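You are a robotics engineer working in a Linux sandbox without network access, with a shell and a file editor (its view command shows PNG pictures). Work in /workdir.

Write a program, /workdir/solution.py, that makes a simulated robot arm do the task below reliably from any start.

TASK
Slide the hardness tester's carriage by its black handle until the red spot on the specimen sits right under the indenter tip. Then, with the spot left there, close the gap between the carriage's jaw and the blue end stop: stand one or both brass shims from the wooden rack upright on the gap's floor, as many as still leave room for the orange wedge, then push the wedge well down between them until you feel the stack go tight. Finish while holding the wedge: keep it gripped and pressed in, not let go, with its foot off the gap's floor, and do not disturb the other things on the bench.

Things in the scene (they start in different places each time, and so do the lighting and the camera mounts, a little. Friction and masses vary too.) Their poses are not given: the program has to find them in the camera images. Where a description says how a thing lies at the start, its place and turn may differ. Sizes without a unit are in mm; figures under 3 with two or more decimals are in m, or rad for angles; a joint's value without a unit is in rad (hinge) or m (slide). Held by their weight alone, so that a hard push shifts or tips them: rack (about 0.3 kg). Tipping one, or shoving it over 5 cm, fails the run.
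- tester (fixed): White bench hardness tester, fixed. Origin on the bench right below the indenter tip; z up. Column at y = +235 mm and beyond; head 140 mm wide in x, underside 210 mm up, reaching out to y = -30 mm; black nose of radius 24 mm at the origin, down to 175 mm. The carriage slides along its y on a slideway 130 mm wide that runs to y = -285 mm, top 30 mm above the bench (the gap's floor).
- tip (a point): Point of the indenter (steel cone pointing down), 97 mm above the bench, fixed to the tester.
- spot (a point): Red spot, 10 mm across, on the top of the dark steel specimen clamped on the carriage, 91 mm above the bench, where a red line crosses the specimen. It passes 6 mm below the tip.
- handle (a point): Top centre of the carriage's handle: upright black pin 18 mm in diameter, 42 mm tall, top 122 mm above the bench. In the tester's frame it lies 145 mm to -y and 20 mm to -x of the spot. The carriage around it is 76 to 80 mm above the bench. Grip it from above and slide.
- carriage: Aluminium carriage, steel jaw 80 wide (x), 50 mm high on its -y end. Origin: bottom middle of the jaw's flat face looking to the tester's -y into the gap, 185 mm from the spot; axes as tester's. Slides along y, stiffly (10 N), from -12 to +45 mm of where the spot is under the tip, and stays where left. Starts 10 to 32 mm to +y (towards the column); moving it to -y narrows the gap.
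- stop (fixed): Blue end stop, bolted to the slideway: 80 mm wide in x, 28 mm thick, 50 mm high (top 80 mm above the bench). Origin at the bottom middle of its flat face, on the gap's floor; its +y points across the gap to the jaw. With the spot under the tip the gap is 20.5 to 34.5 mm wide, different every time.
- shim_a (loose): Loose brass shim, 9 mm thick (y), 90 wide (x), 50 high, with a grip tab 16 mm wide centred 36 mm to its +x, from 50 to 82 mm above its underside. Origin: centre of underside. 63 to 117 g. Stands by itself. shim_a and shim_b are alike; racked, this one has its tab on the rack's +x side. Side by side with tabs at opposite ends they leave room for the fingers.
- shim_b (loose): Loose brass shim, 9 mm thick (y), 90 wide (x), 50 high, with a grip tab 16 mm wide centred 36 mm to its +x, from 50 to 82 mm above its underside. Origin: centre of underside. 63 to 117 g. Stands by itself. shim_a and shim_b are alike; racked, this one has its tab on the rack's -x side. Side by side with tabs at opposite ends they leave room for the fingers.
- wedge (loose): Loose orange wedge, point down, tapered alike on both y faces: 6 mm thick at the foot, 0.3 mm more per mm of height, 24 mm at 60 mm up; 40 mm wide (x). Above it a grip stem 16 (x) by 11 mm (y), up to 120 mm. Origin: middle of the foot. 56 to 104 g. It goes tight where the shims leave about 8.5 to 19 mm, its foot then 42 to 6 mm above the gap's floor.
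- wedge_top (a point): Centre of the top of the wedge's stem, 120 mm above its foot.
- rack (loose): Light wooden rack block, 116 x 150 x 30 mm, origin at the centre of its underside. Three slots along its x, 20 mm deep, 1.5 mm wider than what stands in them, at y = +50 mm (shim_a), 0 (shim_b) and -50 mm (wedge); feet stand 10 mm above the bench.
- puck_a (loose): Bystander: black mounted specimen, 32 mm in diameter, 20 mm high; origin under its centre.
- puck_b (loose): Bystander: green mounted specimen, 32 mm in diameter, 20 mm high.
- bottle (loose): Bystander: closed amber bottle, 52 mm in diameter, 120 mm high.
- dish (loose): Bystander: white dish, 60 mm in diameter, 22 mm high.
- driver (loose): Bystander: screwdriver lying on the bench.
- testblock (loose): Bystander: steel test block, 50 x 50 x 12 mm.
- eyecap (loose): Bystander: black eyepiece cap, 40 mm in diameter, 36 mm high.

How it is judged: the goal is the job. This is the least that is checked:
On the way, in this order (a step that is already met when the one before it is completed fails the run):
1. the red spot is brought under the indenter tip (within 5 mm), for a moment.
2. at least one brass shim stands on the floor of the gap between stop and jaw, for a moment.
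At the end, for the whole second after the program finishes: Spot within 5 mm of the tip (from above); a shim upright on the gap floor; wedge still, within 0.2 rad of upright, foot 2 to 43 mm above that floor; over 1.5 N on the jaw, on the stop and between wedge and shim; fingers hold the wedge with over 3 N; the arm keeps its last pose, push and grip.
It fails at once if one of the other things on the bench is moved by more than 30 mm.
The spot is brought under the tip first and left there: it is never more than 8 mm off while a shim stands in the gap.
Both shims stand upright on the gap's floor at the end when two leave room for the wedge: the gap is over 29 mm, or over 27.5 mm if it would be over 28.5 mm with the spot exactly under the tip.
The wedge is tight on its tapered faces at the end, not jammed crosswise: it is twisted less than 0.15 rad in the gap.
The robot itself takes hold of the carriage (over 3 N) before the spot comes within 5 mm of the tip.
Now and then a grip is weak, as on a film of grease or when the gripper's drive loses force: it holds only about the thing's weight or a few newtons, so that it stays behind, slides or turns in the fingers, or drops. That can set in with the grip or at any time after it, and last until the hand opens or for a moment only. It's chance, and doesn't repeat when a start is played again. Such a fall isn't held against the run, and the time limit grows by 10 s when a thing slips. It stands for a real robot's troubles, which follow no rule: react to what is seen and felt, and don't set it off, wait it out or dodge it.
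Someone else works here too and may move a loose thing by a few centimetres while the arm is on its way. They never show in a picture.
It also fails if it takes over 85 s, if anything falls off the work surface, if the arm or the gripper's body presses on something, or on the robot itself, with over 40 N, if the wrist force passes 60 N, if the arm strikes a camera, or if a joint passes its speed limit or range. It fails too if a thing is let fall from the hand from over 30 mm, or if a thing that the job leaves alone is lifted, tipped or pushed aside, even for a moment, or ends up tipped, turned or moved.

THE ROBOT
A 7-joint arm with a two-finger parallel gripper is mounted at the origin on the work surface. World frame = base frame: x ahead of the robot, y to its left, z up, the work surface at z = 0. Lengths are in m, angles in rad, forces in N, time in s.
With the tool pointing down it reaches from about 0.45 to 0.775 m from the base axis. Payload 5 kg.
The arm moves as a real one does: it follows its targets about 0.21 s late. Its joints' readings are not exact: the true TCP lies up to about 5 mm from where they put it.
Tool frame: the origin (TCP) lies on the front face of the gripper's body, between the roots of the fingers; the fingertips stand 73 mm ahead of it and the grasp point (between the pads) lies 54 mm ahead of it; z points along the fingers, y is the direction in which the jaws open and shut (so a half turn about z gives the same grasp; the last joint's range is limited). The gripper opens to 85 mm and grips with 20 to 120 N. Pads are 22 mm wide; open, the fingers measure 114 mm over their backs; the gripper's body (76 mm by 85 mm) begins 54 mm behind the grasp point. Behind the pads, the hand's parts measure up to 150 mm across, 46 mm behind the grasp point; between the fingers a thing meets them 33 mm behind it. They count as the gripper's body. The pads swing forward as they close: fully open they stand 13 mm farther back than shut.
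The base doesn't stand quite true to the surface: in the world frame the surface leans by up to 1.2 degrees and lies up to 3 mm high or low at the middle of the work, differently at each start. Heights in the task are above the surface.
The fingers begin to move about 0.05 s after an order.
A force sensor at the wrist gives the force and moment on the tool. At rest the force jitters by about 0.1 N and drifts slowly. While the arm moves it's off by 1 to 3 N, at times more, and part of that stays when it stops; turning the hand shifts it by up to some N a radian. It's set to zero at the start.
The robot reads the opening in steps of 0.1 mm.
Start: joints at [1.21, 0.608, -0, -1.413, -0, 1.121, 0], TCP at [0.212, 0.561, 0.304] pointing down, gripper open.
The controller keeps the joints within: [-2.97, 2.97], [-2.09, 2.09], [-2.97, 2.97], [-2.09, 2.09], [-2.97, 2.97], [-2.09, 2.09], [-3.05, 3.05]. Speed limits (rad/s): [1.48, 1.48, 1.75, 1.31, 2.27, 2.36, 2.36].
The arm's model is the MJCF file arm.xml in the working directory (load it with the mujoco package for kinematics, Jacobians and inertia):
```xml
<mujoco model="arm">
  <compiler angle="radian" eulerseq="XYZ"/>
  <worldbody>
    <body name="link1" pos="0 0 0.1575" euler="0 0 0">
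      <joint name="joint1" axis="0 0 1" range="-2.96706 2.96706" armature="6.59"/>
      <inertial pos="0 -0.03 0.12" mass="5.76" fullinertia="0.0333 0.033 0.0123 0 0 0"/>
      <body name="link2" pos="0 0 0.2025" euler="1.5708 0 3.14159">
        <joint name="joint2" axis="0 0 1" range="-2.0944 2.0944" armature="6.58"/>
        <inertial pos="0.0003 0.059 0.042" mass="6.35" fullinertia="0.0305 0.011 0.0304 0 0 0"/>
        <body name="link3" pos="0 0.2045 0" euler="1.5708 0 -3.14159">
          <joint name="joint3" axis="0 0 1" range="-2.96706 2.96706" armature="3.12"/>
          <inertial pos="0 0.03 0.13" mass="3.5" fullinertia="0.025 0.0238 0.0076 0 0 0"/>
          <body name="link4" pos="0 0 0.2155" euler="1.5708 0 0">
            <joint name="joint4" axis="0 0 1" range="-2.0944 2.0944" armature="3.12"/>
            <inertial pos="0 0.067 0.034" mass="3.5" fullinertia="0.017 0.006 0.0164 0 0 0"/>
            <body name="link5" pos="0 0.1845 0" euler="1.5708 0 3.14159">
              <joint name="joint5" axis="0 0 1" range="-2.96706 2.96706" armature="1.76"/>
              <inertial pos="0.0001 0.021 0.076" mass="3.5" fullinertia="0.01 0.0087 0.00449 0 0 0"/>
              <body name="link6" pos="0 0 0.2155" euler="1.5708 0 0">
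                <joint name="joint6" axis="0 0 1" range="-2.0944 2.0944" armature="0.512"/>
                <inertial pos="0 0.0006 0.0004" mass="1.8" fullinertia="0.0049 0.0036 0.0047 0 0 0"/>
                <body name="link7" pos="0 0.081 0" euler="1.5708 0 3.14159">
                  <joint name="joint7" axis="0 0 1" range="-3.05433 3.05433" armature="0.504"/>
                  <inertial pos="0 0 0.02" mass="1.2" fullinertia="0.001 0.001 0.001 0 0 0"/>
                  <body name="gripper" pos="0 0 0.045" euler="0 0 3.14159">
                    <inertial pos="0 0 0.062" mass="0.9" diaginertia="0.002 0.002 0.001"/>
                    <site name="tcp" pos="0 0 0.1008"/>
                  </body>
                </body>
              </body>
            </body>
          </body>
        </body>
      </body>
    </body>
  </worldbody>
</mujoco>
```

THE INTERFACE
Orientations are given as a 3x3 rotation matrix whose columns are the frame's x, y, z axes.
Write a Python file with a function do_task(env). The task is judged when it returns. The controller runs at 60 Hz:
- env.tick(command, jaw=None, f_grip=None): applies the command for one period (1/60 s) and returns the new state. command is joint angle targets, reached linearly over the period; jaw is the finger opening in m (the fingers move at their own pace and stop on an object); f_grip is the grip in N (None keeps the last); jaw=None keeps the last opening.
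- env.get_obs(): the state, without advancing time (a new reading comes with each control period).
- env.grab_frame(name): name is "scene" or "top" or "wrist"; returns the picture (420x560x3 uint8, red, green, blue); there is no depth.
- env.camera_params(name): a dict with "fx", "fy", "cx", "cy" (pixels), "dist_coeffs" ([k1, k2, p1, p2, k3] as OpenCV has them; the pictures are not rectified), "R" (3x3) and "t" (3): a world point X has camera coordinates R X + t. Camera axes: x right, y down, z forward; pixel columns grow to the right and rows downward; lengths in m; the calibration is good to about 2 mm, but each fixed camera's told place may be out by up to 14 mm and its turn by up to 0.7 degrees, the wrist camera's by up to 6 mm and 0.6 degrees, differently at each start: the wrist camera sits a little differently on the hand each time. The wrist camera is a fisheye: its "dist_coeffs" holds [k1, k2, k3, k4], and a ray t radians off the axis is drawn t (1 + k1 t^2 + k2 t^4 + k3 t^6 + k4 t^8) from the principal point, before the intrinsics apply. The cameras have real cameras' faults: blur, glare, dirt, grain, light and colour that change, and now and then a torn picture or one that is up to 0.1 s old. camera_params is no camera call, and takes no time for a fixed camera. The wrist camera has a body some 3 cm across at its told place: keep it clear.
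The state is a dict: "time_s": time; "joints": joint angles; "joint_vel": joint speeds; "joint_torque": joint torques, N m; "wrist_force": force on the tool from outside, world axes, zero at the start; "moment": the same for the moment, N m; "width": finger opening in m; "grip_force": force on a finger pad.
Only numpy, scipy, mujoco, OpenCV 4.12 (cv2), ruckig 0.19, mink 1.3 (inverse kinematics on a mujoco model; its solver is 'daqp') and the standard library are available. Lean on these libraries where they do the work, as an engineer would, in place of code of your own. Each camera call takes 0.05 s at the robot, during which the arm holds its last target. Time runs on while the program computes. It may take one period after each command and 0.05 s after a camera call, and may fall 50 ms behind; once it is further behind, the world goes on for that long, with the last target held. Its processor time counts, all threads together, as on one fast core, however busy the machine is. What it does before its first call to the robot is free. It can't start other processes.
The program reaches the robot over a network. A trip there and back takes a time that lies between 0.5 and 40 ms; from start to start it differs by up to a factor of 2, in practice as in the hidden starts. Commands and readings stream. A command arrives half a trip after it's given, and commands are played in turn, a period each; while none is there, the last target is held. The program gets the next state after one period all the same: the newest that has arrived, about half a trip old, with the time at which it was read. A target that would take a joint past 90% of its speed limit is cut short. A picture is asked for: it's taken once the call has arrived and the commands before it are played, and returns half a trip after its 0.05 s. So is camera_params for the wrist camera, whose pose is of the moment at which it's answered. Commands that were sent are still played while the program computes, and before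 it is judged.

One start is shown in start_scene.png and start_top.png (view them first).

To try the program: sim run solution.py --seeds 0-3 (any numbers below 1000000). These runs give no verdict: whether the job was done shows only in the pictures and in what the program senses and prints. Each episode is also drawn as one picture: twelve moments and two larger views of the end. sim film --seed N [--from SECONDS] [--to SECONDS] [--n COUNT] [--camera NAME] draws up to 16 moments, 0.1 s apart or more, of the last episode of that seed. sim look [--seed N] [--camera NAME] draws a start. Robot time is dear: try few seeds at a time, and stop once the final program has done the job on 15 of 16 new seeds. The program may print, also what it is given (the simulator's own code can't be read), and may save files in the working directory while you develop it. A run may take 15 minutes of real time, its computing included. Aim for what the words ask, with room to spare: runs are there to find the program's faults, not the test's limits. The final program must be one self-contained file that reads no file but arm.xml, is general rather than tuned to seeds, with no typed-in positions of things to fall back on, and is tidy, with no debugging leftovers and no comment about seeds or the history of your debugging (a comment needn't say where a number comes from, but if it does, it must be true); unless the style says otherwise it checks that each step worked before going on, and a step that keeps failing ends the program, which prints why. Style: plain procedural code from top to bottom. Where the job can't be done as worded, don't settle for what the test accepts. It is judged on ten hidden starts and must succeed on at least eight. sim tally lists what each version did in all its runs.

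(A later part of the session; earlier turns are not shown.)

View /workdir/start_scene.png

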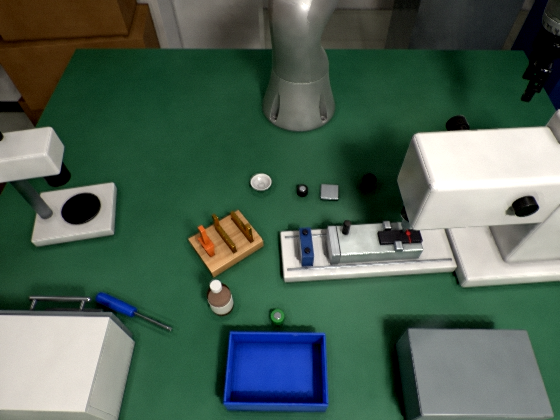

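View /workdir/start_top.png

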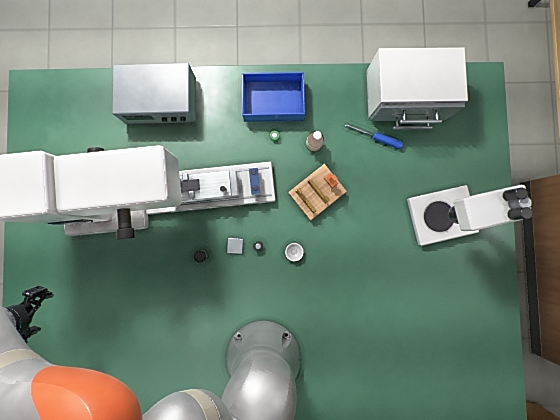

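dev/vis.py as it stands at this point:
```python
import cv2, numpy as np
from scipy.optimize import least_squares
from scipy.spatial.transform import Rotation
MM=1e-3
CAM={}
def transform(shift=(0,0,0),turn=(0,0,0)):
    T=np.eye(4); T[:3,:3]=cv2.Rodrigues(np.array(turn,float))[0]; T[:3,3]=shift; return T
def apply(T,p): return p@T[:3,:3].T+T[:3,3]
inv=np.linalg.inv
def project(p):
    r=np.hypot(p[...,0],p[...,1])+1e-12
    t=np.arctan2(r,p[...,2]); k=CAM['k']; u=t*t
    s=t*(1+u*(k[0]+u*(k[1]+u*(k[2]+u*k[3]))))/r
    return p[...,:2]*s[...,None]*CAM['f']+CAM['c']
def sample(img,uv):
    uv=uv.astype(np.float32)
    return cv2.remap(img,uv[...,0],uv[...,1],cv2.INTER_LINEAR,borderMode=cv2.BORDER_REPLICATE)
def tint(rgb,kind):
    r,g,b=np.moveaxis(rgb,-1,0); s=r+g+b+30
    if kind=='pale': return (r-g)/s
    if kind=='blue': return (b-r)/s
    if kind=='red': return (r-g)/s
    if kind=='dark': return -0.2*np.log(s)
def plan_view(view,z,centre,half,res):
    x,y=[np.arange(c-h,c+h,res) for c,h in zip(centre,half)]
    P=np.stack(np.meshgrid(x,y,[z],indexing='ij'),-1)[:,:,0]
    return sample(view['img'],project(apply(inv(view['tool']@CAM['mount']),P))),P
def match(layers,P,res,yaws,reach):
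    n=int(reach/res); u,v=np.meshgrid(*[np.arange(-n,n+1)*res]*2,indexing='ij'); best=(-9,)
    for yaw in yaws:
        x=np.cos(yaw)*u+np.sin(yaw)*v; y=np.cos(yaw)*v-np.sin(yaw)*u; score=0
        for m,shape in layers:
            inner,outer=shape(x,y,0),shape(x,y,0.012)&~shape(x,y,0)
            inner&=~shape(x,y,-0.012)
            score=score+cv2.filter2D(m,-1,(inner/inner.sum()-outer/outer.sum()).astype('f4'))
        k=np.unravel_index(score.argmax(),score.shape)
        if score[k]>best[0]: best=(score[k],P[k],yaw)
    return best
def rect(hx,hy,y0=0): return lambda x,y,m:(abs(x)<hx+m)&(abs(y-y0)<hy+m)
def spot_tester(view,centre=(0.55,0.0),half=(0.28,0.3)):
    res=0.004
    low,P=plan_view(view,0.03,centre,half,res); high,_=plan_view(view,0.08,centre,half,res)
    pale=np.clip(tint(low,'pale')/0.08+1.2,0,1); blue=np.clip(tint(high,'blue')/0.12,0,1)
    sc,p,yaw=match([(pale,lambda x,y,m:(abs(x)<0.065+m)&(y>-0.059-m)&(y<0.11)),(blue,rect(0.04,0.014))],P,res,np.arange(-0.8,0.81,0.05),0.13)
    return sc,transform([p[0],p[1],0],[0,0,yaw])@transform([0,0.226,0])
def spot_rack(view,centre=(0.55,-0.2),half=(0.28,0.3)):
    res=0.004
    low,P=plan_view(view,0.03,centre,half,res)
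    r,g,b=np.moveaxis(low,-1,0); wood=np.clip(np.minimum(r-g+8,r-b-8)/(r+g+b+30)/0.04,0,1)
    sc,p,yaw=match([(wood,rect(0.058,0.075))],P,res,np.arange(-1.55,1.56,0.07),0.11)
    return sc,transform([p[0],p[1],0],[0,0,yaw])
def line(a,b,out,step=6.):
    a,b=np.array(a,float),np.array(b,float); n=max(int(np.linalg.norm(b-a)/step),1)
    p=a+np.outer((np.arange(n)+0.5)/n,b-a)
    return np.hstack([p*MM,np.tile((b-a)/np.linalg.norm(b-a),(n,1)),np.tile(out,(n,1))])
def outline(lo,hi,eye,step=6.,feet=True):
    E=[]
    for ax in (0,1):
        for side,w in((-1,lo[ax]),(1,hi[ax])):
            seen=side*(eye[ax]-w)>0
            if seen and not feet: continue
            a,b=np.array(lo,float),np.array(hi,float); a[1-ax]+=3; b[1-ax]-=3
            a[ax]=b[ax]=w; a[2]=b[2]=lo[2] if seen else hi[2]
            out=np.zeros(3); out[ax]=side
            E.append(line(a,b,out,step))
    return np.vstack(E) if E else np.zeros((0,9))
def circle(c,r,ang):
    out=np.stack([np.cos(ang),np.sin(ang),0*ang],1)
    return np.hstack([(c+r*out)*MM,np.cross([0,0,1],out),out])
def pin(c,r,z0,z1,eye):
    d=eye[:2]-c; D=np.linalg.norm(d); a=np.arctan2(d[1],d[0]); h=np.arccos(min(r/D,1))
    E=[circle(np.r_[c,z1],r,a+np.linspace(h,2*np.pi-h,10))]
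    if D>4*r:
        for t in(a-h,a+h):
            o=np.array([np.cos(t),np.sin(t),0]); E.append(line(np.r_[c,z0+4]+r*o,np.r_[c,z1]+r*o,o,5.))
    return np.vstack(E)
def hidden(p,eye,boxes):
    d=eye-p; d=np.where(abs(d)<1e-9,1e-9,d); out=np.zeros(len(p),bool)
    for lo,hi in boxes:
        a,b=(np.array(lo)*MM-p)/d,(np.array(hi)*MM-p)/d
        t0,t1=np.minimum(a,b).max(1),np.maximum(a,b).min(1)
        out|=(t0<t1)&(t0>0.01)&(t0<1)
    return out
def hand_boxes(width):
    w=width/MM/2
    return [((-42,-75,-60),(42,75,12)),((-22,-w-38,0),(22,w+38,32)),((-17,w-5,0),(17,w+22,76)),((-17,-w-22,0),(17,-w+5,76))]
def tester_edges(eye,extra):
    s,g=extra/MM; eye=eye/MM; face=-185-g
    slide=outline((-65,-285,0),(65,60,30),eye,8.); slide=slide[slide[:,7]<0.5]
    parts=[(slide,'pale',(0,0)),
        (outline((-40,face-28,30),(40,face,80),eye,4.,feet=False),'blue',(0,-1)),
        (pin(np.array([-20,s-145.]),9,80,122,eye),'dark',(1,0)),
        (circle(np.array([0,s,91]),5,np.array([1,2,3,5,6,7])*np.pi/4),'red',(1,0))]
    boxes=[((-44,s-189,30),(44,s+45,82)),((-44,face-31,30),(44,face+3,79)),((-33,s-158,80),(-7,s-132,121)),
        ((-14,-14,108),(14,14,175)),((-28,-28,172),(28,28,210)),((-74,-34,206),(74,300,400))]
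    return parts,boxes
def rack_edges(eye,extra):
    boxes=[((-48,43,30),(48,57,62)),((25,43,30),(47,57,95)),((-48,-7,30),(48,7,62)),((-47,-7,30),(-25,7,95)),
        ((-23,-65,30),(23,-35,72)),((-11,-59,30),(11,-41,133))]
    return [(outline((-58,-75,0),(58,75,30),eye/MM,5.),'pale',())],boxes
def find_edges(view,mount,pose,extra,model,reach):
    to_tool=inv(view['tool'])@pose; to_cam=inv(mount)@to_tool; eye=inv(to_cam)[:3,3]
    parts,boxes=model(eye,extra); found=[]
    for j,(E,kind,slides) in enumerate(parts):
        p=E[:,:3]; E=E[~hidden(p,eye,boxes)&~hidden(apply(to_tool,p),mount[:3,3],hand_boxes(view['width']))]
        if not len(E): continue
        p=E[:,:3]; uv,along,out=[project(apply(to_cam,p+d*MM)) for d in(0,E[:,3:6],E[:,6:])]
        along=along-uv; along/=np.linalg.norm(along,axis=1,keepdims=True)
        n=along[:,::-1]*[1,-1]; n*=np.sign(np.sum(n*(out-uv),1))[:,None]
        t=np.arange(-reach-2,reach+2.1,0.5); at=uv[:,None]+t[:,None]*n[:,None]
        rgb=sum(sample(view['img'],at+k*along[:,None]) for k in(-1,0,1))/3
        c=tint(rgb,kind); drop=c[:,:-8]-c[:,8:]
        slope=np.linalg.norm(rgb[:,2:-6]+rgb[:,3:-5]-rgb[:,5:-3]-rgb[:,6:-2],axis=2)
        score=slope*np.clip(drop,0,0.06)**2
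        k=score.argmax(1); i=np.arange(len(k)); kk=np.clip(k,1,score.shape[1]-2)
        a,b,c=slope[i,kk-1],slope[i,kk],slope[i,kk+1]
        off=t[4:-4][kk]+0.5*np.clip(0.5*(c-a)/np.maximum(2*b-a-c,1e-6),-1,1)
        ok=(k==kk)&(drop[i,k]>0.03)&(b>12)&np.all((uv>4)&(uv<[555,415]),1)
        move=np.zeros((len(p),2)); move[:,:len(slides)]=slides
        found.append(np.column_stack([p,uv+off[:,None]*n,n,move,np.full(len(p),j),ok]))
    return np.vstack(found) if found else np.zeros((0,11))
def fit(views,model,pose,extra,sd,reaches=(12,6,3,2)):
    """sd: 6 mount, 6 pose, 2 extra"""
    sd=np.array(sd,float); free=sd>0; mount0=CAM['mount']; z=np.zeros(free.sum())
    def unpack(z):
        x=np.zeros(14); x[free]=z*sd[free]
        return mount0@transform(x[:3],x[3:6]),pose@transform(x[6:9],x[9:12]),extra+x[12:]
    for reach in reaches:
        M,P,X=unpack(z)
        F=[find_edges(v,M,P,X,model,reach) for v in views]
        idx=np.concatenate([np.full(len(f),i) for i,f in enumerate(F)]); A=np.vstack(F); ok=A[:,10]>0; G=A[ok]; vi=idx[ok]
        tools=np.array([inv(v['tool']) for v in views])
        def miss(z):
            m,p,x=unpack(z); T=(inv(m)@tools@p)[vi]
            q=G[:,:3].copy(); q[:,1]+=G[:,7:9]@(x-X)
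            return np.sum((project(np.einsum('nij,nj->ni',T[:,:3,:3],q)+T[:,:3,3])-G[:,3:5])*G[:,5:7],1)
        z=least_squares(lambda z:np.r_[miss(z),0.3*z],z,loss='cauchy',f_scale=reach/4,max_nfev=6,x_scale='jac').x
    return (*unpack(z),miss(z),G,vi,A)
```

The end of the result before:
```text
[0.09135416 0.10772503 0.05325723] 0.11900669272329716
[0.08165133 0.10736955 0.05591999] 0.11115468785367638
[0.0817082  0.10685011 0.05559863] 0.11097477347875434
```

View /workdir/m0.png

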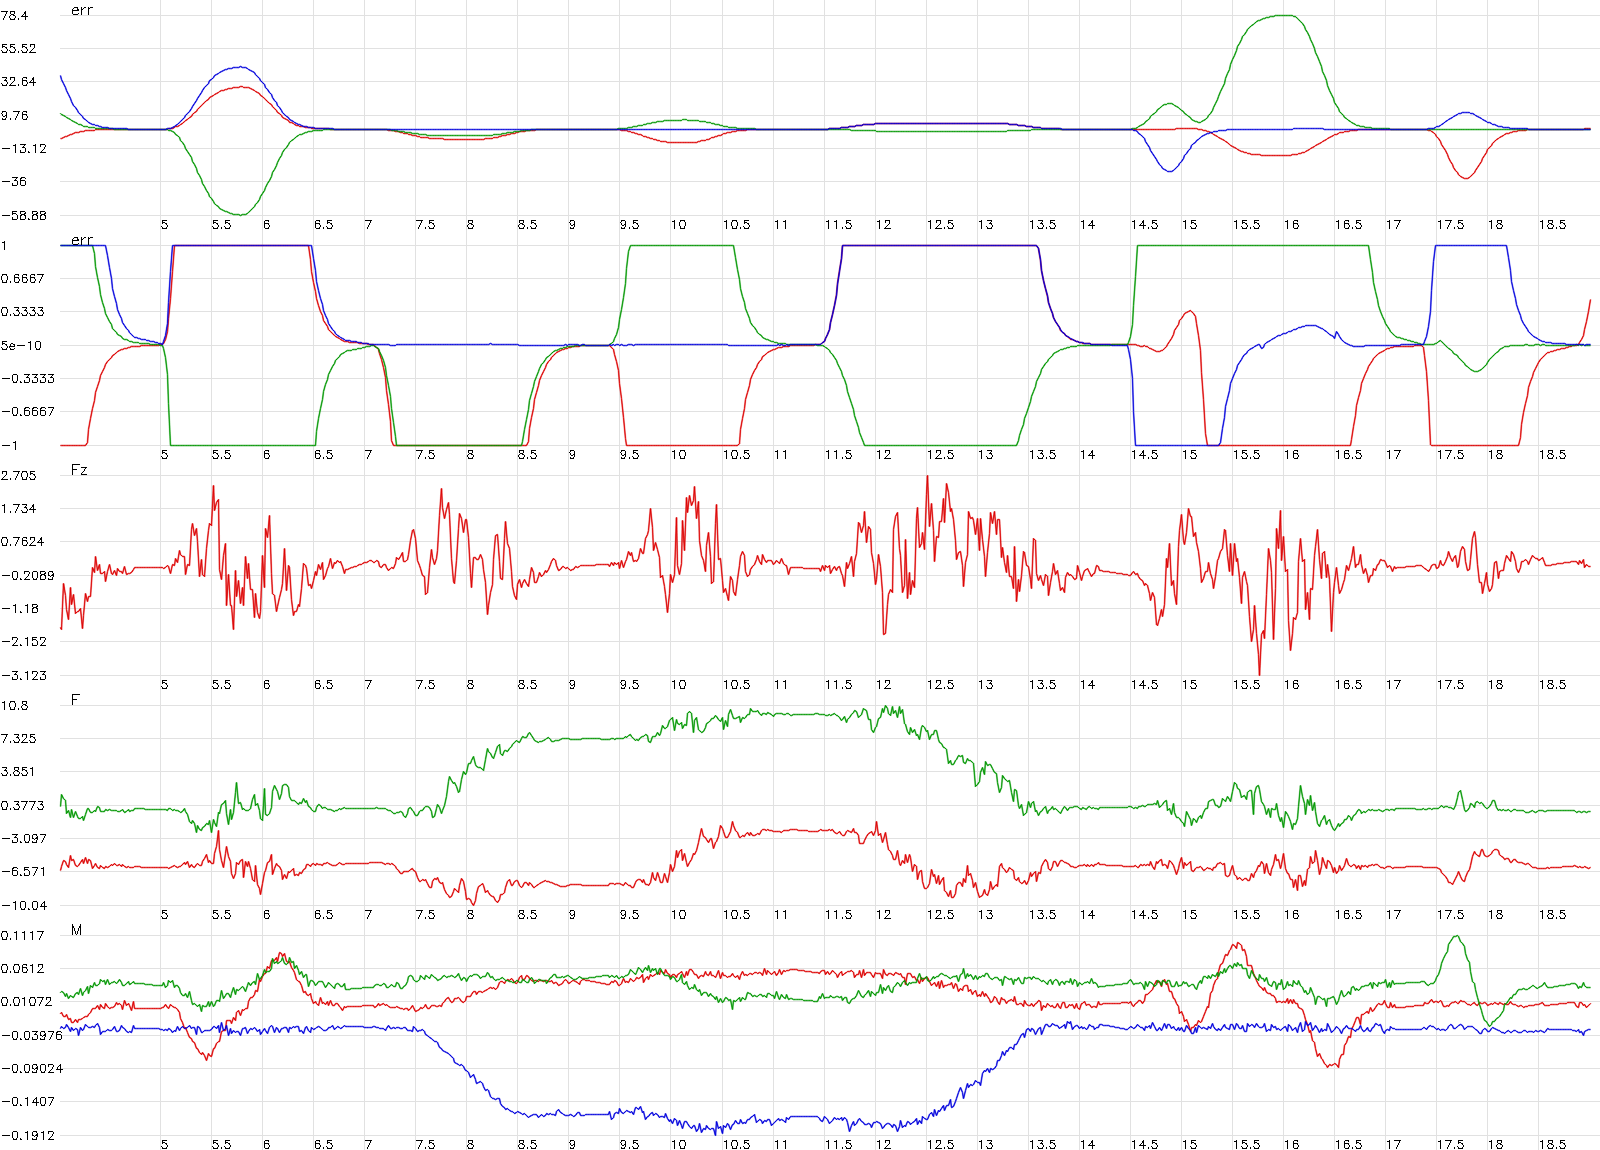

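```bash
cd /workdir; cat > dev/a_head.py <<'E'
"""Hardness tester: slide the spot under the tip, shim the gap and wedge it tight.

Everything is located with the wrist camera by fitting the parts' known edges to the
pictures; the walls and floor of the gap are then confirmed by touch.
Frames are 4x4 matrices in metres. Sizes of parts, and places within a frame, are in mm.
"""
import cv2
import mink
import mujoco
import numpy as np
import ruckig
from numpy.linalg import inv, norm
from scipy.optimize import least_squares

cv2.setNumThreads(1)

MM = 1e-3
DT = 1 / 60
X, Y, Z = np.eye(3)

GRASP_AHEAD = 54        # grasp point ahead of the TCP
FLOOR, WALL_TOP = 30, 80
JAW_Y = -185            # jaw face with the spot under the tip
SHIM = 9
LEAST_ROOM = 9.0        # what the shims must leave for the wedge
RACK_FLOOR = 10
# Where each part stands along the rack, and where it is gripped (x, z from its origin).
SLOT_Y = {"shim_a": 50, "shim_b": 0, "wedge": -50}
GRIP_AT = {"shim_a": (36, 77), "shim_b": (-36, 77), "wedge": (0, 108)}
THICKNESS = {"shim_a": SHIM, "shim_b": SHIM, "wedge": 11}

MODEL = mujoco.MjModel.from_xml_path("arm.xml")
DATA = mujoco.MjData(MODEL)
IK_STATE = mink.Configuration(MODEL)
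IK_TOOL = mink.FrameTask("tcp", "site", position_cost=1.0, orientation_cost=0.5)
IK_ELBOW = mink.PostureTask(MODEL, cost=[0, 0, 0.3, 0, 0, 0, 0])
IK_ELBOW.set_target(np.zeros(7))

ARM = {}    # env, last command, last reading, force zero
CAM = {}    # wrist camera: lens and mount on the tool


class Failed(Exception):
    """A step could not be done."""


# ---------------------------------------------------------------- frames

def transform(shift=(0, 0, 0), turn=(0, 0, 0)):
    T = np.eye(4)
    T[:3, :3] = cv2.Rodrigues(np.array(turn, float))[0]
    T[:3, 3] = shift
    return T


def apply(T, points):
    return points @ T[:3, :3].T + T[:3, 3]


def hand_at(frame, point, yaw=0.0, pitch=0.0):
    """Tool pose that points down `frame` with the grasp point at `point`."""
    return (frame @ transform(np.array(point) * MM, yaw * Z) @ transform(turn=pitch * Y)
            @ transform(GRASP_AHEAD * MM * Z, np.pi * X))


def grasp_point(frame, tool):
    return apply(inv(frame) @ tool, GRASP_AHEAD * MM * Z) / MM


def shifted(tool, frame, step):
    """`tool` moved by `step` along the axes of `frame`."""
    return transform(frame[:3, :3] @ step * MM) @ tool


# ---------------------------------------------------------------- arm

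def tool_pose(joints=None):
    DATA.qpos[:] = ARM["obs"]["joints"] if joints is None else joints
    mujoco.mj_kinematics(MODEL, DATA)
    T = transform(DATA.site_xpos[0])
    T[:3, :3] = DATA.site_xmat[0].reshape(3, 3)
    return T


def tick(target):
    IK_TOOL.set_target(mink.SE3.from_matrix(target))
    for _ in range(2):
        step = mink.solve_ik(IK_STATE, [IK_TOOL, IK_ELBOW], 1.0, "daqp", damping=1e-6)
        IK_STATE.integrate_inplace(step, 1.0)
    ARM["target"] = target
    ARM["obs"] = ARM["env"].tick(IK_STATE.q.copy(), jaw=ARM["jaw"] * MM, f_grip=ARM["grip"])
    ARM["forces"] = ARM["forces"][-7:] + [ARM["obs"]["wrist_force"]]


def wait(seconds):
    for _ in range(round(seconds / DT)):
        tick(ARM["target"])


def settle(within=0.15):
    for _ in range(50):
        if norm(tool_pose()[:3, 3] - ARM["target"][:3, 3]) < within * MM and max(abs(ARM["obs"]["joint_vel"])) < 0.03:
            return
        tick(ARM["target"])


def zero_force():
    ARM["zero"] = np.mean(ARM["forces"], axis=0)


def force(frame, readings=2):
    return frame[:3, :3].T @ (np.mean(ARM["forces"][-readings:], axis=0) - ARM["zero"])


def move(goal, speed=0.4, accel=1.2, limit=None):
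    """Straight move. With a force `limit`, backs off and returns False if it hits something."""
    start = ARM["target"]
    shift = goal[:3, 3] - start[:3, 3]
    turn = cv2.Rodrigues(goal[:3, :3] @ start[:3, :3].T)[0].ravel()
    length = max(norm(shift), 0.25 * norm(turn), 1e-6)
    plan, path = ruckig.InputParameter(1), ruckig.Trajectory(1)
    plan.target_position, plan.max_velocity = [length], [speed]
    plan.max_acceleration, plan.max_jerk = [accel], [12.0]
    ruckig.Ruckig(1).calculate(plan, path)
    for t in np.arange(DT, path.duration + DT, DT):
        s = path.at_time(min(t, path.duration))[0][0] / length
        target = transform(turn=s * turn) @ start
        target[:3, 3] = start[:3, 3] + s * shift
        tick(target)
        if limit and norm(force(np.eye(4))) > limit:
            tick(transform(-3 * MM * shift / length) @ tool_pose())
            return False
    return True


def touch(frame, direction, distance, speed, limit):
    """Creep along `direction` until something pushes back; the grasp point there, or None."""
    start = ARM["target"]
    for gone in np.arange(0, distance + 0.3 * speed, speed * DT):
        tick(shifted(start, frame, direction * min(gone, distance)))
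        if -force(frame) @ direction > limit:
            here = grasp_point(frame, tool_pose())
            tick(shifted(start, frame, direction * ((here - grasp_point(frame, start)) @ direction)))
            return here
    return None


def set_fingers(opening, grip=None):
    ARM["jaw"], ARM["grip"] = opening, grip or ARM["grip"]


def width():
    return ARM["obs"]["width"] / MM


def wait_for_fingers():
    widths = []
    while len(widths) < 10 or (np.ptp(widths[-6:]) > 0.25 and len(widths) < 120):
        tick(ARM["target"])
        widths.append(width())

E
cat > dev/b_vis.py <<'E'

# ---------------------------------------------------------------- camera

def read_camera():
    told = ARM["env"].camera_params("wrist")
    world_to_cam = transform(told["t"])
    world_to_cam[:3, :3] = told["R"]
    CAM.update(k=told["dist_coeffs"], f=np.array([told["fx"], told["fy"]]),
               c=np.array([told["cx"], told["cy"]]), mount=inv(world_to_cam @ tool_pose()))


def look(frames=3):
    """A still wrist picture; the median of several frames drops grain and torn ones."""
    settle()
    shots = [ARM["env"].grab_frame("wrist") for _ in range(frames)]
    ARM["obs"] = ARM["env"].get_obs()
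    image = shots[0]
    if frames == 3:
        a, b, c = shots
        image = np.maximum(np.minimum(a, b), np.minimum(np.maximum(a, b), c))
    return {"image": image.astype(np.float32), "tool": tool_pose(), "width": width()}


def project(points):
    """Fisheye pixels of points given in the camera's frame."""
    radius = np.hypot(points[..., 0], points[..., 1]) + 1e-12
    angle = np.arctan2(radius, points[..., 2])
    drawn = angle * np.polyval([*CAM["k"][::-1], 1], angle ** 2)
    return points[..., :2] * (drawn / radius)[..., None] * CAM["f"] + CAM["c"]


def sample(image, pixels):
    return cv2.remap(image, pixels.astype(np.float32), None, cv2.INTER_LINEAR, borderMode=cv2.BORDER_REPLICATE)


def tint(rgb, kind):
    """A measure of colour that is higher on a thing of this kind than around it."""
    r, g, b = np.moveaxis(rgb, -1, 0)
    total = r + g + b + 30
    if kind == "blue":
        return (b - r) / total
    if kind == "dark":
        return -0.2 * np.log(total)
    if kind == "bright":
        return 0.2 * np.log(total)
    return (r - g) / total      # "warm": white, wood, brass, orange or red against green or grey


def hidden(points, eye, boxes):
    """Which points have one of the boxes between them and the eye."""
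    ray = eye - points + 1e-9
    out = np.zeros(len(points), bool)
    for low, high in boxes:
        a, b = (np.array(low) * MM - points) / ray, (np.array(high) * MM - points) / ray
        enter, leave = np.minimum(a, b).max(1), np.maximum(a, b).min(1)
        out |= (enter < leave) & (enter > 0.01) & (enter < 1)
    return out


def behind_hand(points, view):
    """Which points, given in the tool frame, the hand covers."""
    w = view["width"] / 2
    tips = 75 - 13 * (w / 42.5) ** 2
    boxes = [((-40, -70, -60), (40, 70, -28)), ((-19, -w - 36, -28), (19, w + 36, tips - 42)),
             ((-13, w - 2, 0), (13, w + 16, tips)), ((-13, -w - 16, 0), (13, 2 - w, tips))]
    return hidden(points, CAM["mount"][:3, 3], boxes)


# ---------------------------------------------------------------- rough search

GRID = 4    # cell size of the plan views


def plan_view(view, frame, half, height):
    """The picture laid out on a level plane of `frame`, its cells, and which of them are seen."""
    ticks = np.arange(-half, half + 1, GRID)
    cells = np.stack(np.meshgrid(ticks, ticks, [height], indexing="ij"), -1)[:, :, 0]
    in_tool = apply(inv(view["tool"]) @ frame, cells * MM)
    pixels = project(apply(inv(CAM["mount"]), in_tool))
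    seen = ~behind_hand(in_tool.reshape(-1, 3), view).reshape(cells.shape[:2])
    seen &= np.all((pixels > 0) & (pixels < view["image"].shape[1::-1]), -1)
    return sample(view["image"], pixels), cells, seen


def rim_contrast(likeness, seen, yaw, half_x, y_low, y_high, open_end=False):
    """For each cell: how much more alike the inner rim of a rectangle there is than its outer rim."""
    n = int(np.hypot(half_x, max(-y_low, y_high)) / GRID) + 4
    u, v = np.mgrid[-n:n + 1, -n:n + 1] * GRID
    x, y = np.cos(yaw) * u + np.sin(yaw) * v, np.cos(yaw) * v - np.sin(yaw) * u
    beyond = np.maximum(abs(x) - half_x, y_low - y if open_end else np.maximum(y_low - y, y - y_high))
    rim = (abs(beyond) < 12) & (y < y_high + 12)
    inner, outer = rim & (beyond < 0), rim & (beyond >= 0)
    kernel = (inner / inner.sum() - outer / outer.sum()).astype(np.float32)
    signed = np.where(seen, likeness - 0.5, 0).astype(np.float32)
    return np.maximum(cv2.filter2D(signed, -1, kernel, borderType=cv2.BORDER_CONSTANT), 0)


def best_place(frame, cells, yaws, scores):
    k, i, j = np.unravel_index(np.argmax(scores), np.shape(scores))
    return frame @ transform(cells[i, j] * [MM, MM, 0], yaws[k] * Z)


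def search_tester(view, frame):
    """Rough tester frame: a blue block near the end of a pale bar."""
    low, cells, low_seen = plan_view(view, frame, 320, FLOOR)
    high, _, high_seen = plan_view(view, frame, 320, WALL_TOP)
    pale = np.clip(tint(low, "warm") / 0.08 + 1.2, 0, 1) * np.clip(2.5 - tint(low, "blue") / 0.08, 0, 1)
    blue = np.clip(np.minimum(tint(high, "blue"), 0.04 + (high[..., 2] - high[..., 1]) / 200) / 0.1, 0, 1)
    yaws = np.arange(-0.8, 0.81, 0.05)
    scores = [rim_contrast(pale, low_seen, yaw, 65, -59, 110, open_end=True) ** 2
              * rim_contrast(blue, high_seen, yaw, 40, -14, 14) for yaw in yaws]
    return best_place(frame, cells, yaws, scores) @ transform(226 * MM * Y)


def search_rack(view, frame, half, turn):
    """Rough rack frame: a wood-coloured rectangle."""
    rgb, cells, seen = plan_view(view, frame, half, 30)
    r, g, b = np.moveaxis(rgb, -1, 0)
    wood = np.clip(np.minimum(r - g + 8, r - b - 8) / (r + g + b + 30) / 0.04, 0, 1)
    yaws = np.arange(-turn, turn + 0.01, 0.06)
    return best_place(frame, cells, yaws, [rim_contrast(wood, seen, yaw, 58, -75, 75) for yaw in yaws])


# ---------------------------------------------------------------- edge fit
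# An edge is a row per sample: its point (m), its direction and its outward direction.

def line(a, b, outward, step):
    a, b = np.array(a, float), np.array(b, float)
    n = max(int(norm(b - a) / step), 1)
    points = a + np.outer((np.arange(n) + 0.5) / n, b - a)
    return np.hstack([points * MM, np.tile((b - a) / norm(b - a), (n, 1)), np.tile(outward, (n, 1))])


def arc(centre, radius, angles):
    outward = np.stack([np.cos(angles), np.sin(angles), 0 * angles], 1)
    return np.hstack([(centre + radius * outward) * MM, np.cross(Z, outward), outward])


def top_edges(low, high, z, eye, step, facing=False):
    """Top edges of a box: those on its outline, or those over the sides `facing` the eye."""
    edges = [np.zeros((0, 9))]
    for axis in (0, 1):
        for sign, at in ((-1, low[axis]), (1, high[axis])):
            if (sign * (eye[axis] - at) > 0) == facing:
                a, b = np.r_[low, z] + 3.0 * (X + Y), np.r_[high, z] - 3.0 * (X + Y)
                a[axis] = b[axis] = at
                edges.append(line(a, b, sign * np.eye(3)[axis], step))
    return np.vstack(edges)


def pin_outline(centre, radius, bottom, top, eye):
    to_eye = eye[:2] - centre
    towards, spread = np.arctan2(to_eye[1], to_eye[0]), np.arccos(min(radius / norm(to_eye), 1))
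    edges = [arc(np.r_[centre, top], radius, towards + np.linspace(spread, 2 * np.pi - spread, 10))]
    if norm(to_eye) > 4 * radius:
        for angle in (towards - spread, towards + spread):
            out = np.array([np.cos(angle), np.sin(angle), 0])
            edges.append(line(np.r_[centre, bottom] + radius * out, np.r_[centre, top] + radius * out, out, 5))
    return np.vstack(edges)


def tester_model(eye, slides):
    """Edges (with their tint and how they follow `slides`) and the boxes that can hide them.

    `slides` holds the spot's offset from the tip and the y of the stop's face.
    """
    spot, stop = slides
    way = top_edges((-65, -285), (65, 60), FLOOR, eye, 8)
    parts = [(way[way[:, 7] < 0.5], "warm", (0, 0)),
             (top_edges((-40, stop - 28), (40, stop), WALL_TOP, eye, 4), "blue", (0, 1)),
             (pin_outline(np.array([-20, spot - 145]), 9, 90, 122, eye), "dark", (1, 0)),
             (arc(np.array([0, spot, 91]), 5, np.array([1, 2, 3, 5, 6, 7]) * np.pi / 4), "warm", (1, 0))]
    boxes = [((-44, spot - 189, 30), (44, spot + 45, 82)), ((-44, stop - 31, 30), (44, stop + 3, 79)),
             ((-32, spot - 157, 80), (-8, spot - 133, 121)), ((-10, -10, 112), (10, 10, 175)),
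             ((-28, -28, 172), (28, 28, 210)), ((-74, -34, 206), (74, 300, 400))]
    return parts, boxes


def rack_model(eye, slides):
    parts = [(top_edges((-58, -75), (58, 75), 30, eye, 5), "warm", (0, 0)),
             (top_edges((-58, -75), (58, 75), 30, eye, 8, facing=True), "bright", (0, 0))]
    boxes = [((-48, 43, 30), (48, 57, 62)), ((25, 43, 30), (47, 57, 95)),
             ((-48, -7, 30), (48, 7, 62)), ((-47, -7, 30), (-25, 7, 95)),
             ((-23, -65, 30), (23, -35, 72)), ((-11, -59, 30), (11, -41, 133))]
    return parts, boxes


def find_edges(view, model, mount, frame, slides, reach):
    """Search across each visible model edge, `reach` pixels each way.

    A row per sample: point, pixel found, normal, slide gains, part number, whether found.
    """
    to_tool = inv(view["tool"]) @ frame
    to_cam = inv(mount) @ to_tool
    eye = inv(to_cam)[:3, 3]
    parts, boxes = model(eye / MM, slides)
    rows = [np.zeros((0, 11))]
    for number, (edge, kind, gains) in enumerate(parts):
        edge = edge[~hidden(edge[:, :3], eye, boxes) & ~behind_hand(apply(to_tool, edge[:, :3]), view)]
        if not len(edge):
            continue
        points = edge[:, :3]
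        pixel, along, outward = (project(apply(to_cam, points + d * MM)) for d in (0, edge[:, 3:6], edge[:, 6:]))
        along = (along - pixel) / norm(along - pixel, axis=1, keepdims=True)
        normal = along[:, ::-1] * [1, -1]
        normal *= np.sign(np.sum(normal * (outward - pixel), 1))[:, None]
        steps = np.arange(-reach - 2, reach + 2.1, 0.5)
        across = pixel[:, None] + steps[:, None] * normal[:, None]
        rgb = sum(sample(view["image"], across + k * along[:, None]) for k in (-1, 0, 1)) / 3
        colour = tint(rgb, kind)
        drop = colour[:, :-8] - colour[:, 8:]
        slope = norm(rgb[:, 2:-6] + rgb[:, 3:-5] - rgb[:, 5:-3] - rgb[:, 6:-2], axis=2)
        best = np.argmax(slope * np.clip(drop, 0, 0.06) ** 2, 1)
        i, k = np.arange(len(best)), np.clip(best, 1, slope.shape[1] - 2)
        before, peak, after = slope[i, k - 1], slope[i, k], slope[i, k + 1]
        offset = steps[4:-4][k] + 0.5 * np.clip(0.5 * (after - before) / np.maximum(2 * peak - before - after, 1e-6), -1, 1)
        found = (best == k) & (drop[i, k] > 0.03) & (peak > 12)
        rows.append(np.column_stack([points, pixel + offset[:, None] * normal, normal,
                                     np.tile(gains, (len(i), 1)), np.full(len(i), number), found]))
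    return np.vstack(rows)


def fit_edges(views, model, frame, frame_sd, slides=(0, 0), slides_sd=(0, 0), mount_sd=(0,) * 6, reaches=(10, 5, 3, 2)):
    """Refine whatever has a non-zero spread (`*_sd`).

    Returns the frame, the slides, the camera mount and, per part, the samples that fit and all samples.
    """
    spread = np.r_[mount_sd, frame_sd, slides_sd]
    from_world = np.array([inv(view["tool"]) for view in views])

    def unpack(scaled):
        x = np.zeros(len(spread))
        x[spread > 0] = scaled * spread[spread > 0]
        return CAM["mount"] @ transform(x[:3] * MM, x[3:6]), frame @ transform(x[6:9] * MM, x[9:12]), slides + x[12:]

    def misses(scaled):
        mount, placed, slid = unpack(scaled)
        to_cam = (inv(mount) @ from_world @ placed)[in_view]
        points = found[:, :3] + np.outer(found[:, 7:9] @ (slid - sought[2]), Y) * MM
        pixels = project(np.einsum("nij,nj->ni", to_cam[:, :3, :3], points) + to_cam[:, :3, 3])
        return np.sum((pixels - found[:, 3:5]) * found[:, 5:7], 1)

    scaled = np.zeros(np.count_nonzero(spread))
    for reach in reaches:
        sought = unpack(scaled)
        per_view = [find_edges(view, model, *sought, reach) for view in views]
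        rows = np.vstack(per_view)
        found = rows[rows[:, 10] > 0]
        in_view = np.repeat(np.arange(len(views)), [int(r[:, 10].sum()) for r in per_view])
        scaled = least_squares(lambda s: np.r_[misses(s), 0.5 * s], scaled, loss="cauchy",
                               f_scale=reach / 4, x_scale="jac", max_nfev=6).x
    mount, placed, slid = unpack(scaled)
    fitting = np.bincount(found[abs(misses(scaled)) < 1, 9].astype(int), minlength=4)
    return placed, slid, mount, fitting, np.bincount(rows[:, 9].astype(int), minlength=4)

E
cat > dev/c_task.py <<'E'

# ---------------------------------------------------------------- steps

def say(*text):
    print(f"[{ARM['obs']['time_s']:5.1f} s]", *text)


def survey():
    world = np.eye(4)
    move(hand_at(world, (190, 470, 470), yaw=1.0), speed=0.5, accel=1.5)
    move(hand_at(world, (450, 0, 440), yaw=0), speed=0.5, accel=1.5)
    move(hand_at(world, (470, -50, 340)))
    views = [look()]
    tester = search_tester(views[0], transform((0.55, 0, 0)))
    rack = search_rack(views[0], transform((0.55, -0.15, 0)), 320, 1.5)
    tester, slides, _, good, total = fit_edges(views, tester_model, tester, (10, 10, 3, 0.01, 0.01, 0.05), (21, -212.5), (8, 6))
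    say("over", tester[:3, 3], slides, good, total)
    for point, yaw, pitch in (((10, -160, 185), -1.9, 0), ((-25, -190, 175), 0, -0.3), ((-70, -205, 160), 0, 0)):
        move(hand_at(tester, point, yaw, pitch))
        views.append(look())
    old = CAM["mount"]
    tester, slides, CAM["mount"], good, total = fit_edges(views, tester_model, tester, (10, 10, 5, 0.015, 0.015, 0.05), slides, (8, 6), (4, 4, 4, 0.006, 0.006, 0.006))
    say("tester", tester[:3, 3], slides, good, total, (inv(old) @ CAM["mount"])[:3, 3] / MM)
    yaw = cv2.Rodrigues((inv(tester) @ rack)[:3, :3])[0][2, 0]
    rack = tester @ transform((inv(tester) @ rack)[:3, 3] * [1, 1, 0], yaw * Z)
    return tester, slides, rack


def slide(tester, slides):
    set_fingers(40, 40)
    y = slides[0] - 145
    move(hand_at(tester, (-20, y, 155)))
    zero_force()
    move(hand_at(tester, (-20, y, 112)), speed=0.1, limit=12)
    settle()
    zero_force()
    set_fingers(0)
    wait_for_fingers()
    say("handle", width(), force(tester), ARM["obs"]["grip_force"])
    move(hand_at(tester, (-20, -145, 112)), speed=0.03, accel=0.2)
    wait(0.5)
    say("slid", force(tester), grasp_point(tester, tool_pose()))
    look()
    set_fingers(40)
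    wait_for_fingers()
    move(hand_at(tester, (-20, -145, 155)))
    move(hand_at(tester, (-60, -190, 160)))
    view = look()
    t2, slides, _, good, total = fit_edges([view], tester_model, tester, (1, 1, 0.5, 0, 0, 0.002), (0, slides[1]), (4, 0.3), reaches=(6, 3, 2))
    say("after", slides, good, total, (inv(tester) @ t2)[:3, 3] / MM)
    return slides


def find_rack(rack, search=True):
    view = look()
    guess = search_rack(view, rack, 180, 0.42) if search else rack
    new, _, _, good, total = fit_edges([view], rack_model, guess, (5, 5, 2, 0, 0, 0.05), reaches=(6, 3, 2))
    D = inv(rack) @ new
    say("rack", D[:3, 3] / MM, np.degrees(D[1, 0]), good, total)
    return new


def pick(part, rack):
    gx, gz = GRIP_AT[part]
    set_fingers(45, 60)
    move(hand_at(rack, (gx, SLOT_Y[part], 170)))
    rack = find_rack(rack)
    move(hand_at(rack, (gx, SLOT_Y[part], 160)))
    zero_force()
    ok = move(hand_at(rack, (gx, SLOT_Y[part], RACK_FLOOR + gz)), speed=0.12, limit=10)
    find_rack(rack, False)
    zero_force()
    set_fingers(0)
    wait_for_fingers()
    say(part, ok, width(), force(rack), ARM["obs"]["grip_force"])
    move(hand_at(rack, (gx, SLOT_Y[part], RACK_FLOOR + gz + 25)), speed=0.1)
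    move(hand_at(rack, (gx, SLOT_Y[part], 135 + gz)))
    look()
    say("lifted", width(), force(rack, 8))
    return rack


def place_shim(part, tester, walls, side, y):
    gx, gz = GRIP_AT[part]
    move(hand_at(tester, (gx, y, 135 + gz)))
    move(hand_at(tester, (gx, y, WALL_TOP + 10 + gz)))
    look()
    zero_force()
    ok = move(hand_at(tester, (gx, y, FLOOR + 4 + gz)), speed=0.08, limit=6)
    for s in side:
        move(hand_at(tester, (gx, walls[s] + (1 - 2 * s) * 7, FLOOR + 4 + gz)), speed=0.05)
        settle()
        zero_force()
        hit = touch(tester, Y * (2 * s - 1), 6, 4, 1.5)
        say("wall", s, ok, walls[s], hit[1] + (2 * s - 1) * 4.5)
        walls[s] = hit[1] + (2 * s - 1) * 4.5
        wait(0.3)
    move(hand_at(tester, (gx, walls[s] + (1 - 2 * s) * 4.7, FLOOR + 4 + gz)))
    settle()
    zero_force()
    hit = touch(tester, -Z, 10, 6, 2.5)
    say("floor", hit[2] - gz)
    wait(0.3)
    set_fingers(25)
    wait_for_fingers()
    move(shifted(ARM["target"], tester, 65 * Z))
    look()


def drive_wedge(tester, low, high):
    gz = GRIP_AT["wedge"][1]
    y = (low + high) / 2
    move(hand_at(tester, (0, y, 135 + gz)))
    move(hand_at(tester, (0, y, WALL_TOP + 5 + gz)))
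    look()
    zero_force()
    tight = 50 - (high - low - 6) / 0.3
    say("expect", tight)
    foot = 55
    while foot > 3:
        f = force(tester)
        if f[2] > 8:
            break
        foot -= (20 if 46 > foot > tight + 8 else 6) * DT
        y += np.clip(f[1] * 0.3, -2, 2) * DT
        tick(hand_at(tester, (0, y, FLOOR + foot + gz)))
    for _ in range(4):
        wait(0.5)
        say("wedge", foot, y - (low + high) / 2, force(tester, 8), ARM["obs"]["grip_force"])
    look()


def do_task(env):
    obs = env.get_obs()
    ARM.update(env=env, obs=obs, jaw=85, grip=40, forces=[obs["wrist_force"]], zero=np.zeros(3))
    ARM["target"] = tool_pose()
    IK_STATE.update(obs["joints"])
    read_camera()
    tester, slides, rack = survey()
    slides = slide(tester, slides)
    walls = [slides[1], JAW_Y + slides[0]]
    rack = pick("shim_a", rack)
    place_shim("shim_a", tester, walls, (1, 0), np.mean(walls))
    two = walls[1] - walls[0] - 2 * SHIM >= LEAST_ROOM
    if two:
        rack = pick("shim_b", rack)
        place_shim("shim_b", tester, walls, (1,), (walls[0] + SHIM + walls[1]) / 2)
    move(shifted(ARM["target"], tester, 10 * Z))
    rack = pick("wedge", rack)
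    drive_wedge(tester, walls[0] + SHIM, walls[1] - SHIM * two)
E
cat > dev/z_rec.py <<'E'

import pickle, time, traceback, hashlib
np.set_printoptions(precision=3,suppress=True,linewidth=200)
_do, _look, _tick = do_task, look, tick
REC={'views':[], 'log':[]}
def look(*a,**k):
    v=_look(*a,**k); REC['views'].append(dict(v,image=v['image'].astype('u1'),t=ARM['obs']['time_s'],mount=CAM['mount'].copy())); return v
def tick(T):
    _tick(T); o=ARM['obs']; REC['log'].append(np.r_[o['time_s'],T[:3,3],tool_pose()[:3,3],o['wrist_force'],o['moment'],o['width'],o['grip_force'],o['joints']])
_survey=survey
def survey(*a):
    r=_survey(*a); REC['survey']=r; return r
def do_task(env):
    name=hashlib.md5(env.camera_params('top')['t'].tobytes()).hexdigest()[:5]; print('id',name)
    try: _do(env)
    except Exception: print(traceback.format_exc())
    print('end',ARM['obs']['time_s'])
    REC['cam']=dict(CAM); REC['log']=np.array(REC['log'])
    pickle.dump(REC,open(f'data/r_{name}.pkl','wb'))
E
cat > dev/mk.sh <<'E'
cd /workdir; cat dev/a_head.py dev/b_vis.py dev/c_task.py > solution.py; cat solution.py dev/z_rec.py > dev/run.py
E
sh dev/mk.sh
cat > dev/tv.py <<'E'
import sys; sys.path.insert(0,'.')
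from solution import *
import pickle,glob,time
from scipy.spatial.transform import Rotation
np.set_printoptions(precision=2,suppress=True,linewidth=200)
def show(P): return np.r_[P[:3,3]*1e3,np.degrees(Rotation.from_matrix(P[:3,:3]).as_euler('xyz'))]
if __name__=='__main__':
  for k,f in enumerate(sorted(glob.glob('data/g1*'))):
    o=pickle.load(open(f,'rb')); c,_,T=o['over']
    W=np.eye(4);W[:3,:3]=c['R'];W[:3,3]=c['t']
    CAM.update(k=c['dist_coeffs'],f=np.array([c['fx'],c['fy']]),c=np.array([c['cx'],c['cy']]),mount=inv(T)@inv(W)); M0=CAM['mount']
    V={n:dict(image=o[n][1][0].astype('f4'),tool=o[n][2],width=85) for n in o if n not in('log','top','scene')}
    t=time.time(); P=search_tester(V['over'],transform((.55,0,0))); Rk=search_rack(V['over'],transform((.55,-.15,0)),320,1.5); print('\ncoarse',show(P),show(Rk),time.time()-t)
    P,X0,_,g,n=fit_edges([V['over']],tester_model,P,(10, 10, 3, 0.01, 0.01, 0.05), (21, -212.5), (8, 6)); print(show(P),X0,g,n)
    for names in (['over','t0','t1'],['over','t2','t3'],['over','t0','t1','t2','t3']):
        t=time.time(); vs=[V[n] for n in names]
        P1,X1,M,g,n=fit_edges(vs,tester_model,P,(10, 10, 5, 0.015, 0.015, 0.05), X0, (8, 6), (4, 4, 4, 0.006, 0.006, 0.006))
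        print(names,'mount',show(inv(M0)@M),'pose',show(P1),X1,g,n,round(time.time()-t,2))
    CAM['mount']=M
    yaw = cv2.Rodrigues((inv(P1) @ Rk)[:3, :3])[0][2, 0]
    Rk = P1 @ transform((inv(P1) @ Rk)[:3, 3] * [1, 1, 0], yaw * Z)
    for n in ('r0','r1','r2'):
        t=time.time();P2,_,_,g,m=fit_edges([V[n]],rack_model,search_rack(V[n],Rk,180,.42),(5,5,2,0,0,.05),reaches=(6,3,2))
        print(n,show(inv(P1)@P2),g,m,time.time()-t)
E
OMP_NUM_THREADS=1 python dev/tv.py
```

```text

coarse [462.9  241.5    0.     0.     0.   -11.46] [ 442.   -250.      0.      0.      0.    -10.31] 0.5114376544952393
[413.5  254.23 -82.5   -8.98  -0.08  -5.83] [  25.24 -213.65] [ 6 23 17  0] [ 9 23 22  5]
['over', 't0', 't1'] mount [-0.38  4.45  1.31  2.26  1.26  0.16] pose [422.5  254.7  -81.69  -4.42   0.43  -5.18] [  25.65 -213.52] [41 40 24  0] [119  74  66   2] 0.22
['over', 't2', 't3'] mount [ 2.92 -0.17  0.6  -2.03  0.02 -0.1 ] pose [394.14 253.64 -81.22  -9.15   0.6   -5.84] [  25.87 -214.9 ] [ 9 30 13  0] [121  67  39   8] 0.18
['over', 't0', 't1', 't2', 't3'] mount [ 3.57  3.41 -0.12  1.98  0.86  0.12] pose [423.04 253.36 -83.68  -5.15  -0.19  -5.63] [  25.76 -213.62] [35 56 24  0] [224 143 101   4] 0.23
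r0 [  74.63 -537.61    7.62   -0.      0.     -2.89] [51  0  0  0] [90  0  0  0] 0.07401180267333984
r1 [  64.36 -531.67  -23.9    -0.      0.     -1.83] [27 18  0  0] [55 18  0  0] 0.07689237594604492
r2 [  66.01 -518.48    6.51   -0.      0.     -2.75] [46 13  0  0] [68 13  0  0] 0.07457470893859863

coarse [588.56 264.87   0.     0.     0.    -5.73] [ 510.   -202.      0.      0.      0.     -6.88] 0.37523984909057617
[587.01 268.62  -8.64   0.14   0.44  -5.57] [  17.56 -208.6 ] [60 28 22  0] [84 28 22  0]
['over', 't0', 't1'] mount [-1.01 -7.21  0.41 -0.29 -0.11  0.27] pose [594.37 269.84  -7.15   0.37   0.45  -6.02] [  16.16 -209.89] [157  79  49   0] [217  79  55   1] 0.21
['over', 't2', 't3'] mount [-1.01 -6.04  0.42 -0.04 -0.07  0.06] pose [593.85 270.14  -7.04   0.28   0.46  -5.89] [  15.94 -210.29] [156  97  45   0] [181  97  51   4] 0.21
['over', 't0', 't1', 't2', 't3'] mount [-0.96 -6.59  0.64 -0.14 -0.1   0.14] pose [594.21 270.02  -6.64   0.5    0.38  -5.96] [  16.28 -209.93] [254 148  71   0] [314 148  83   4] 0.27
r0 [ -29.93 -477.35    1.56    0.      0.      0.26] [80  0  0  0] [80  0  0  0] 0.06502509117126465
r1 [ -29.57 -477.13    2.37    0.      0.      0.28] [49 18  0  0] [49 18  0  0] 0.0734550952911377
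r2 [ -30.01 -477.48    2.06    0.      0.      0.24] [85  0  0  0] [85  0  0  0] 0.06541800498962402

coarse [419.44 300.87   0.     0.     0.     5.73] [ 566.   -238.      0.      0.      0.    -13.75] 0.3441498279571533
[416.4  304.1   -1.51   0.14   0.49   5.85] [  22.29 -212.07] [ 1 19 22  0] [10 23 22  0]
['over', 't0', 't1'] mount [ 1.61 -2.01 -3.46  0.16  0.57  0.6 ] pose [420.09 299.36  -4.51  -0.52   1.46   5.9 ] [  21.92 -214.34] [172  68  56   0] [193  74  60   0] 0.19
['over', 't2', 't3'] mount [ 2.9  -2.15 -1.68  0.13  0.32  0.64] pose [420.73 300.45  -3.01  -0.16   1.52   5.79] [  20.69 -214.9 ] [110  54  45   1] [122  63  53   2] 0.19
['over', 't0', 't1', 't2', 't3'] mount [ 2.66 -2.92 -3.23 -0.02  0.37  0.67] pose [420.34 299.7   -4.08  -0.41   1.55   5.79] [  21.67 -214.83] [261 107  79   0] [281 114  90   2] 0.28
r0 [  91.76 -557.57    0.81    0.      0.    -19.26] [86  0  0  0] [86  0  0  0] 0.06821894645690918
r1 [  92.09 -557.38    1.53    0.      0.    -19.27] [48 18  0  0] [48 18  0  0] 0.059049129486083984
r2 [  91.62 -557.41    1.17    0.      0.    -19.25] [90  0  0  0] [90  0  0  0] 0.06160569190979004
```

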